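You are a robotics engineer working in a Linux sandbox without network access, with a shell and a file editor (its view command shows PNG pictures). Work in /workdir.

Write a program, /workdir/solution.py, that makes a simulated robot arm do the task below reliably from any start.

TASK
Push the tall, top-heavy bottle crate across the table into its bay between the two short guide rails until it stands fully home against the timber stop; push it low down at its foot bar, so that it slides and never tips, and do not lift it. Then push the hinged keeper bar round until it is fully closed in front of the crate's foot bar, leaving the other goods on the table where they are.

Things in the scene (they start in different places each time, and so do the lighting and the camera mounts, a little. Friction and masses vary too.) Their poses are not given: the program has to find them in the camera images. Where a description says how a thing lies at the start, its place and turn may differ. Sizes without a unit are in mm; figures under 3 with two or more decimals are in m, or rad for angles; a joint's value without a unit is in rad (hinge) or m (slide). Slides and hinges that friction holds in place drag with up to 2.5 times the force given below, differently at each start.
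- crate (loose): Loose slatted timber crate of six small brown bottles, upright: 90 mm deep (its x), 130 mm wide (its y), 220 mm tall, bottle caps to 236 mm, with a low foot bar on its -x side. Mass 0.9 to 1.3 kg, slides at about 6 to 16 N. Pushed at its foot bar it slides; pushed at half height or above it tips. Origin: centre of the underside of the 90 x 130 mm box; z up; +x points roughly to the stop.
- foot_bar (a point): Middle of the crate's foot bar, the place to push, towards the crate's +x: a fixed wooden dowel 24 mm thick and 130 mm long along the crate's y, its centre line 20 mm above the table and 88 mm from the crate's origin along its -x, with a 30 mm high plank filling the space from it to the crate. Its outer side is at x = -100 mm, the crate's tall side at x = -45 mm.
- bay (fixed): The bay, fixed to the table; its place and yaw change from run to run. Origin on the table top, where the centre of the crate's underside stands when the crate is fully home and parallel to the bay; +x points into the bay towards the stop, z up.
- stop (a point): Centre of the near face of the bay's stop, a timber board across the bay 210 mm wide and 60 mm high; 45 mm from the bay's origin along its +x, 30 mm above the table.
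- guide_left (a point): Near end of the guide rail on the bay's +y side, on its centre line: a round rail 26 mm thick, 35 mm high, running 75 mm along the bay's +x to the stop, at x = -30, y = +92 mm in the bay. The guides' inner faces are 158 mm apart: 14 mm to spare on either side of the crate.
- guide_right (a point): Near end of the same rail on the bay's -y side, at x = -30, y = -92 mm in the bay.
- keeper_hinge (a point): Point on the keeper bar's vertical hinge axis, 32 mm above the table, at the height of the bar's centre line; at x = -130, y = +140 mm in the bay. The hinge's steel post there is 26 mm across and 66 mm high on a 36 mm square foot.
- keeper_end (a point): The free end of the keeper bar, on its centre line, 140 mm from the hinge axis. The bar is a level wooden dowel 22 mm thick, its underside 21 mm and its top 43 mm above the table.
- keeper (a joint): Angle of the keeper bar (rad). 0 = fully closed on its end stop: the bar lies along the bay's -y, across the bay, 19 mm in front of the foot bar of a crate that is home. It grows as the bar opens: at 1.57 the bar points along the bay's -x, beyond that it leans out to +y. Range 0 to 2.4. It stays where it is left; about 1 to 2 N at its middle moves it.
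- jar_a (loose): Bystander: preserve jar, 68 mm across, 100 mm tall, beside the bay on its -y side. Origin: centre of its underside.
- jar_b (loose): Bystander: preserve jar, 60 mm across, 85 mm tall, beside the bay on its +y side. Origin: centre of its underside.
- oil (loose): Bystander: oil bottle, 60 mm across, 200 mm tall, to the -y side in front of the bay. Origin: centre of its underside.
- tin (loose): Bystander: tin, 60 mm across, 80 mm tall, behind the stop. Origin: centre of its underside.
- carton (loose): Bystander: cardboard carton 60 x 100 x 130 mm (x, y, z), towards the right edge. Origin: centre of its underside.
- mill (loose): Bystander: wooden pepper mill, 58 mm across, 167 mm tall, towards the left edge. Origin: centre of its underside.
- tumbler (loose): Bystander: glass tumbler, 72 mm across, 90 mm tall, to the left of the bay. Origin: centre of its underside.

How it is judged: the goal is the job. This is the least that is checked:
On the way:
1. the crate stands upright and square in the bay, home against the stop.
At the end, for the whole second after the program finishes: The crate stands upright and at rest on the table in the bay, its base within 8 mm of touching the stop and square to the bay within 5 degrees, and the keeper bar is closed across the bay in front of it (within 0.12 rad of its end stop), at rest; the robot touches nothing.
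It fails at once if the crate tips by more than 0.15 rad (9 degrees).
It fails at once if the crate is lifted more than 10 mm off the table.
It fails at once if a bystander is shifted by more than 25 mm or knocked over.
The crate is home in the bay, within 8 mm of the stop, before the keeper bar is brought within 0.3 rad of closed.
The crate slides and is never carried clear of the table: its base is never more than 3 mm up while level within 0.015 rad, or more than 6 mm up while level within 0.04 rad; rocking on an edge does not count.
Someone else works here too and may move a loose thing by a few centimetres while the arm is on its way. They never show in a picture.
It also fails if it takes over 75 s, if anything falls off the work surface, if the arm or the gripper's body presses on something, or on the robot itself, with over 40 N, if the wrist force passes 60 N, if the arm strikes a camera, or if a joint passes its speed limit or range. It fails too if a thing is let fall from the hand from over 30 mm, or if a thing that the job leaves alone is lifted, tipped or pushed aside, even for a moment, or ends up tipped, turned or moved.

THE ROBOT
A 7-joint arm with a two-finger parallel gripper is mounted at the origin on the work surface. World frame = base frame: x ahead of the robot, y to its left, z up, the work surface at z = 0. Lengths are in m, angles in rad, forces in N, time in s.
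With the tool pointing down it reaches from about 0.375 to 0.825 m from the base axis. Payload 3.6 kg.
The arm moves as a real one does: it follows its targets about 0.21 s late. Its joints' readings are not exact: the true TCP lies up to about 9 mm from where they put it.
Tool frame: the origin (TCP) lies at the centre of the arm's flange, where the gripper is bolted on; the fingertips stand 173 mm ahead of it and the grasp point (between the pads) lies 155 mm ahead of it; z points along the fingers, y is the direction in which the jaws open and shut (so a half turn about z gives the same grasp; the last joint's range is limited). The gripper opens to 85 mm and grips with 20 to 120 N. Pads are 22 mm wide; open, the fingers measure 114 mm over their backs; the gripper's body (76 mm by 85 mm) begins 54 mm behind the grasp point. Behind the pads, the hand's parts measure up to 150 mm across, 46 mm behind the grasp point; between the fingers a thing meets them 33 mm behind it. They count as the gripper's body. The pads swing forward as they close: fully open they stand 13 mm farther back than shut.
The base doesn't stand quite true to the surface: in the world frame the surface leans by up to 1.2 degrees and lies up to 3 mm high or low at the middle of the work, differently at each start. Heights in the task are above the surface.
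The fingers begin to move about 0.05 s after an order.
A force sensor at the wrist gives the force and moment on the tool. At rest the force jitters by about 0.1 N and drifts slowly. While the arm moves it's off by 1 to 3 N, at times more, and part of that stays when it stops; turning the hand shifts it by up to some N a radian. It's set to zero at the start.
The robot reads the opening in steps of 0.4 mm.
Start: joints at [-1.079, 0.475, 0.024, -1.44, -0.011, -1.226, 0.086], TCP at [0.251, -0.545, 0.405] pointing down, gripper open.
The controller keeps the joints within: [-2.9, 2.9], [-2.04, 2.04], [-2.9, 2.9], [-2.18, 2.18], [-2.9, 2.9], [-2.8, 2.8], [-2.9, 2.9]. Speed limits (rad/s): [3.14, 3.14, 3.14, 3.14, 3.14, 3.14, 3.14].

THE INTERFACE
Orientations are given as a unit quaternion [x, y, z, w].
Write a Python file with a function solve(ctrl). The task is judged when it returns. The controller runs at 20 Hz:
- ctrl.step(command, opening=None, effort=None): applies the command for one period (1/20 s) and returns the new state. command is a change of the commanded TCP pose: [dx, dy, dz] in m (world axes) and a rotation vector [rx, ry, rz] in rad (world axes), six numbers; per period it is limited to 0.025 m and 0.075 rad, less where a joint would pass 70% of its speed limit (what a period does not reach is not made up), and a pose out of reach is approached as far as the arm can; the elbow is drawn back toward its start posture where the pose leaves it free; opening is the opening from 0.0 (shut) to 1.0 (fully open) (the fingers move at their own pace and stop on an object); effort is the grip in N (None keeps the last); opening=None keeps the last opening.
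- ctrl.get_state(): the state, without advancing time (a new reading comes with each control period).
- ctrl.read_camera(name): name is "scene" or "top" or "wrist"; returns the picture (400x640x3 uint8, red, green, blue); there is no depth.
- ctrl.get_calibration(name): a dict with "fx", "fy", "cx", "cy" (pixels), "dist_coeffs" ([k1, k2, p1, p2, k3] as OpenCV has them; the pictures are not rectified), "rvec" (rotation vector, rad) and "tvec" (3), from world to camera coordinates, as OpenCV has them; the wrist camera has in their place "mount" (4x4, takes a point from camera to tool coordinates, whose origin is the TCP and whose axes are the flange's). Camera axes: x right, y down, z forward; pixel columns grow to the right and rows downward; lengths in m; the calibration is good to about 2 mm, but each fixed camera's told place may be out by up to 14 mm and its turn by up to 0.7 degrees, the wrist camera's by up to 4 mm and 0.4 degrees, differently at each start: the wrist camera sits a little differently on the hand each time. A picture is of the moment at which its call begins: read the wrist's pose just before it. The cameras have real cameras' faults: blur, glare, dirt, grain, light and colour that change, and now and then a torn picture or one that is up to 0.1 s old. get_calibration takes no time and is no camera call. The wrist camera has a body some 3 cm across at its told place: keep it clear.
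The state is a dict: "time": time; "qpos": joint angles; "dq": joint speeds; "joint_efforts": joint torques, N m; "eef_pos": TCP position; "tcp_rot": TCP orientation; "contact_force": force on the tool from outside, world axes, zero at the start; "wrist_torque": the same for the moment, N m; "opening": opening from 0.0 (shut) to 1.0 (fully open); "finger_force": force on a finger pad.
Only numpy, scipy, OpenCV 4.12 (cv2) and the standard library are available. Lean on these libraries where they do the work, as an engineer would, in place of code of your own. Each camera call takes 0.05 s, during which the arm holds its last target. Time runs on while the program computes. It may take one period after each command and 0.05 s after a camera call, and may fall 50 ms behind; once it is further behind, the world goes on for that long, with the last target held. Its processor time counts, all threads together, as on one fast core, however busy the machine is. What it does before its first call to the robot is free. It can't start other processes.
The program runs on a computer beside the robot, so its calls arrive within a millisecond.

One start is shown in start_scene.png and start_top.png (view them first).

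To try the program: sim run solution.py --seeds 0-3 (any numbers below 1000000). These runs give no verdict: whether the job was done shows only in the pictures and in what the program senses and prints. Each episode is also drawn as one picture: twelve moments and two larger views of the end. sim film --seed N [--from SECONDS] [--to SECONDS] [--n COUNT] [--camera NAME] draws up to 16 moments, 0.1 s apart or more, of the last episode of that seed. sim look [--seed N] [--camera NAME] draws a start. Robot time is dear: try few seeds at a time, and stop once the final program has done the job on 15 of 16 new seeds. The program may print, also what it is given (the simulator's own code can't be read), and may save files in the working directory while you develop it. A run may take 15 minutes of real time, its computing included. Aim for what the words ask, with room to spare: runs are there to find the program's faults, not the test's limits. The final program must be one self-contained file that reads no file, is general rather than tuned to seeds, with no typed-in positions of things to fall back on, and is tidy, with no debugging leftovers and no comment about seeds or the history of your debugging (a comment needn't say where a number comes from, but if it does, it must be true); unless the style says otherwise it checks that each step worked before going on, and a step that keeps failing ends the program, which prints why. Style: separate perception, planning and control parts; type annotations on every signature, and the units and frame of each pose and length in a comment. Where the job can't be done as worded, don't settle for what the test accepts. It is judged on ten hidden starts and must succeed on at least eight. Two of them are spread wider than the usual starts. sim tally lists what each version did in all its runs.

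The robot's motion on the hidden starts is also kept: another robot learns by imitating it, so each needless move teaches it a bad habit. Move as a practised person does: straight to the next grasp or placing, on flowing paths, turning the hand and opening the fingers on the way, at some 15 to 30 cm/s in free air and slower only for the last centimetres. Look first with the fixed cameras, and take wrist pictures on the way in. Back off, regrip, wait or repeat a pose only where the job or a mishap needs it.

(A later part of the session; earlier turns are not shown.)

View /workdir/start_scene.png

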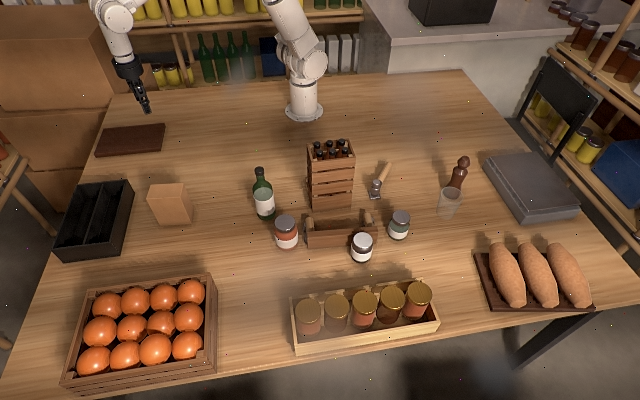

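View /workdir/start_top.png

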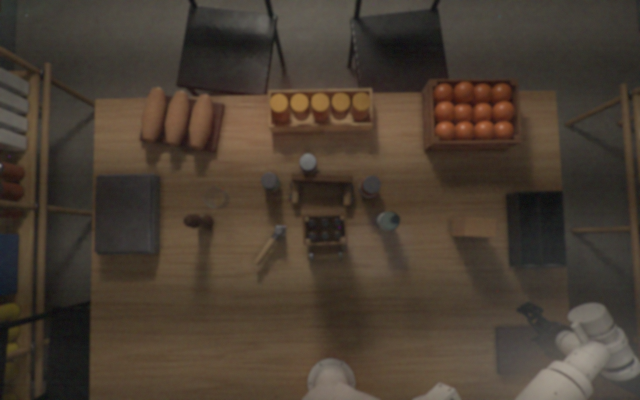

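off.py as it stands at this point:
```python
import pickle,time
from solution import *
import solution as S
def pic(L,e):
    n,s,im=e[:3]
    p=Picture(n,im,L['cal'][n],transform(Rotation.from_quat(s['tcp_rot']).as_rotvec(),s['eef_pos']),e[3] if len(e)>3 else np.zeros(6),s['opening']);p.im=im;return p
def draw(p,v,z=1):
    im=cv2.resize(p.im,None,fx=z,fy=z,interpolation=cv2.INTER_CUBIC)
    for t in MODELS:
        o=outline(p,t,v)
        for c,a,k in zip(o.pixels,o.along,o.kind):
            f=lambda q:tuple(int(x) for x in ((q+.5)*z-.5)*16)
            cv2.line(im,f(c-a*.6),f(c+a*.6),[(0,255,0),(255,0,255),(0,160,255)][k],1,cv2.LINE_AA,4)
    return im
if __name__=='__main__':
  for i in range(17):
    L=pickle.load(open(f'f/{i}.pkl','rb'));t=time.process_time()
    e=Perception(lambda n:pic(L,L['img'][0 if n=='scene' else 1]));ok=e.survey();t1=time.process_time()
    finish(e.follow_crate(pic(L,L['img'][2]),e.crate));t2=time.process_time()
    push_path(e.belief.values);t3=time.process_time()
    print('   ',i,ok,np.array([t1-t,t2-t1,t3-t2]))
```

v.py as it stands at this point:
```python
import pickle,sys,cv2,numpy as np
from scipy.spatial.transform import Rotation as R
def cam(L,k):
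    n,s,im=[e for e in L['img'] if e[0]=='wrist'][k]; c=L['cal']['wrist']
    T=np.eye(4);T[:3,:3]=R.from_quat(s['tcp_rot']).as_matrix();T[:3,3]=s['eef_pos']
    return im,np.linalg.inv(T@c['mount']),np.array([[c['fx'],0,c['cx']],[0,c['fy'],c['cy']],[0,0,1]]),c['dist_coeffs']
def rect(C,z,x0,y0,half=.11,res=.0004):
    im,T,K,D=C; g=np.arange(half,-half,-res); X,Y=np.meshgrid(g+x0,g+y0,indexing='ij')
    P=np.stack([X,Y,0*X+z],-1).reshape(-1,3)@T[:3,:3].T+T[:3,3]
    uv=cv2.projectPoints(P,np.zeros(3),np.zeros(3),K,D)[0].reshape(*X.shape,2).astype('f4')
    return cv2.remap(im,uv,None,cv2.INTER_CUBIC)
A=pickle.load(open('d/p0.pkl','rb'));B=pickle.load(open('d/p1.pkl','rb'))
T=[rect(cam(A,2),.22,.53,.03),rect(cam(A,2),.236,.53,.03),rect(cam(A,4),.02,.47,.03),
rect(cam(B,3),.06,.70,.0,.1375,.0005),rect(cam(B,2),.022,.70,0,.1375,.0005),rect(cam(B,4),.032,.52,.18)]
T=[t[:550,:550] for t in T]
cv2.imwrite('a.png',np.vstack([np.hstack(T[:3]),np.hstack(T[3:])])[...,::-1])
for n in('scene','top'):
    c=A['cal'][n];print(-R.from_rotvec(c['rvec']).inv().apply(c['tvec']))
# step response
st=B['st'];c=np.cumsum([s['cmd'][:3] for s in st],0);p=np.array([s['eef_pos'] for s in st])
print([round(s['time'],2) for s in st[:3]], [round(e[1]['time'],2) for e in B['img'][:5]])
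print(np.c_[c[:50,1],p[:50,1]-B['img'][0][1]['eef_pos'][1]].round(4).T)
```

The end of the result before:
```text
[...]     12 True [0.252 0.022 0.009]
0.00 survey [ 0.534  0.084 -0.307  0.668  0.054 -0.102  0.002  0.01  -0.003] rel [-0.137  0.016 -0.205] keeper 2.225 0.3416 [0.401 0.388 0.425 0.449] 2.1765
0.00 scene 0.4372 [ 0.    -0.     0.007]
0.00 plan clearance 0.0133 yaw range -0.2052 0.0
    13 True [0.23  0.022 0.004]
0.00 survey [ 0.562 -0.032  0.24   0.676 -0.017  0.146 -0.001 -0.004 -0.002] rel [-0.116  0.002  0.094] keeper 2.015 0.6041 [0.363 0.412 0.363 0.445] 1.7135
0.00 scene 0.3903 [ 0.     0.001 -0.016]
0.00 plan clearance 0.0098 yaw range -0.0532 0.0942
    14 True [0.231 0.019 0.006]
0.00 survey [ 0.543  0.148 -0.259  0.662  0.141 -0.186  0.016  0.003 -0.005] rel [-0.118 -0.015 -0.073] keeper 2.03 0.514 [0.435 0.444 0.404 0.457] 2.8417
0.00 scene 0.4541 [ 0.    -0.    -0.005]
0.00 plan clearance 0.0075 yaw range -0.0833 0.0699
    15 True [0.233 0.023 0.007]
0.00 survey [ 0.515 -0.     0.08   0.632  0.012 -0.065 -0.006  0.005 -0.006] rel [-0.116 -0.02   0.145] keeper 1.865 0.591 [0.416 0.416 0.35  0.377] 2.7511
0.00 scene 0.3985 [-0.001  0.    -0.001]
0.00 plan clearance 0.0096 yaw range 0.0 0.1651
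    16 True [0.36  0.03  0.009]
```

```bash
cd /workdir; export OPENBLAS_NUM_THREADS=1; cat > v.py <<'E'
from off import *
L=pickle.load(open('f/3.pkl','rb'))
e=Perception(lambda n:pic(L,L['img'][0 if n=='scene' else 1]));e.survey()
T=[]
for k in(0,2):
    p=pic(L,L['img'][k]);T.append(draw(p,e.belief.values,7)[7*125:7*225,7*275:7*365])
    for t in np.arange(-.12,.121,.02):
        v,s=search(p,'crate',e.belief.values,(.012,.012),.001,[t]);print(round(t,2),round(s,3),(v-e.belief.values)[:2],len(outline(p,'crate',v).kind))
T.append(cv2.resize(p.im,None,fx=7,fy=7,interpolation=cv2.INTER_CUBIC)[7*125:7*225,7*275:7*365])
cv2.imwrite('a.png',np.hstack(T)[...,::-1])
E
python3 v.py; sim run solution.py --seeds 0
```

View /workdir/a.png

```text
0.00 survey [ 0.508 -0.023 -0.099  0.645 -0.015  0.032 -0.    -0.009 -0.003] rel [-0.137 -0.004 -0.132] keeper 2.15 0.2267 [0.452 0.427 0.302 0.385] 1.4144
-0.12 0.342 [0.003 0.005] 105
-0.1 0.317 [0.003 0.005] 103
-0.08 0.314 [0.003 0.005] 101
-0.06 0.31 [0.003 0.004] 101
-0.04 0.306 [0.002 0.005] 101
-0.02 0.294 [0.003 0.005] 101
0.0 0.281 [ 0.004 -0.006] 101
0.02 0.294 [ 0.004 -0.006] 103
0.04 0.306 [ 0.004 -0.005] 107
0.06 0.301 [ 0.004 -0.006] 115
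0.08 0.289 [ 0.004 -0.006] 115
0.1 0.276 [ 0.003 -0.005] 115
0.12 0.268 [ 0.003 -0.005] 115
-0.12 0.353 [0.003 0.005] 105
-0.1 0.329 [0.003 0.005] 103
-0.08 0.328 [0.003 0.005] 101
-0.06 0.327 [0.002 0.005] 101
-0.04 0.322 [0.002 0.005] 101
-0.02 0.307 [0.002 0.005] 101
0.0 0.287 [0.002 0.004] 101
0.02 0.289 [ 0.003 -0.006] 103
0.04 0.303 [ 0.003 -0.005] 107
0.06 0.295 [ 0.003 -0.005] 115
0.08 0.287 [ 0.003 -0.004] 115
0.1 0.282 [ 0.002 -0.004] 115
0.12 0.275 [ 0.002 -0.005] 115
seed 0: ran (15.04 s, 0.19 s of it while the program computed)
  peaks (forces smoothed over 0.04 s; joint_speed as a share of its limit): {'wrist_N': 13.6, 'joint_speed': 0.52}
  printed:
    0.29 survey [ 0.538 -0.032 -0.113  0.639 -0.069 -0.202  0.012  0.005  0.   ] rel [-0.107  0.016  0.09 ] keeper 2.105 0.4343 [0.403 0.388 0.418 0.42 ] 2.1136
    0.49 scene 0.4174 [-0.001  0.001 -0.007]
    1.09 scene 0.4352 [-0.001 -0.     0.01 ]
    1.69 scene 0.4149 [-0.001 -0.     0.001]
    2.29 scene 0.4147 [-0.001 -0.     0.005]
    2.94 scene 0.4202 [-0.001 -0.     0.004]
    3.04 wrist 0.2413 z 0.4128 surprise 0.5877 d [-1.945  0.17   0.007 -1.901  0.119 -0.082  0.531 -0.146 -1.523] age [-0.002]
    3.29 scene 0.4176 [ 0.    -0.     0.007]
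    3.39 wrist 0.2449 z 0.3952 surprise 1.7767 d [ 0.734 -1.495  0.934  0.961 -1.37   0.991 -1.409 -1.754 -3.192] age [0.006]
    3.64 scene 0.402 [ 0.001 -0.     0.015]
    3.74 wrist 0.2718 z 0.3377 surprise 1.2824 d [-0.612 -1.773  2.448 -0.545 -1.618  1.002 -1.258  0.395  0.01 ] age [0.008]
    3.99 scene 0.3673 [0.    0.    0.001]
    4.04 push from [-0.107  0.016  0.091] table [ 0.01   0.003 -0.004] [ 0.359  0.562 -0.409 -2.098  0.432 -0.56   2.841]
    4.04 plan clearance 0.0043 yaw range -0.0443 0.1182
    7.39 stop True short 0.0021 force [-9.609  3.805  5.456] drag [-3.192 -0.156  1.313]
    7.49 scene 0.4025 [ 0.104 -0.025 -0.061]
    7.49 crate in bay [-0.001  0.     0.03 ] True
    12.49 stop True short 0.0011 force [-7.895  1.501  3.511] drag [-2.593 -1.055  0.182]
    13.74 keeper 0.065 0.3142 True
    Done: the crate is home and the keeper is closed.
    r/1263987172.pkl
seed 0 drawn, picture: /workdir/pics/film_20_0.png
1 run
```

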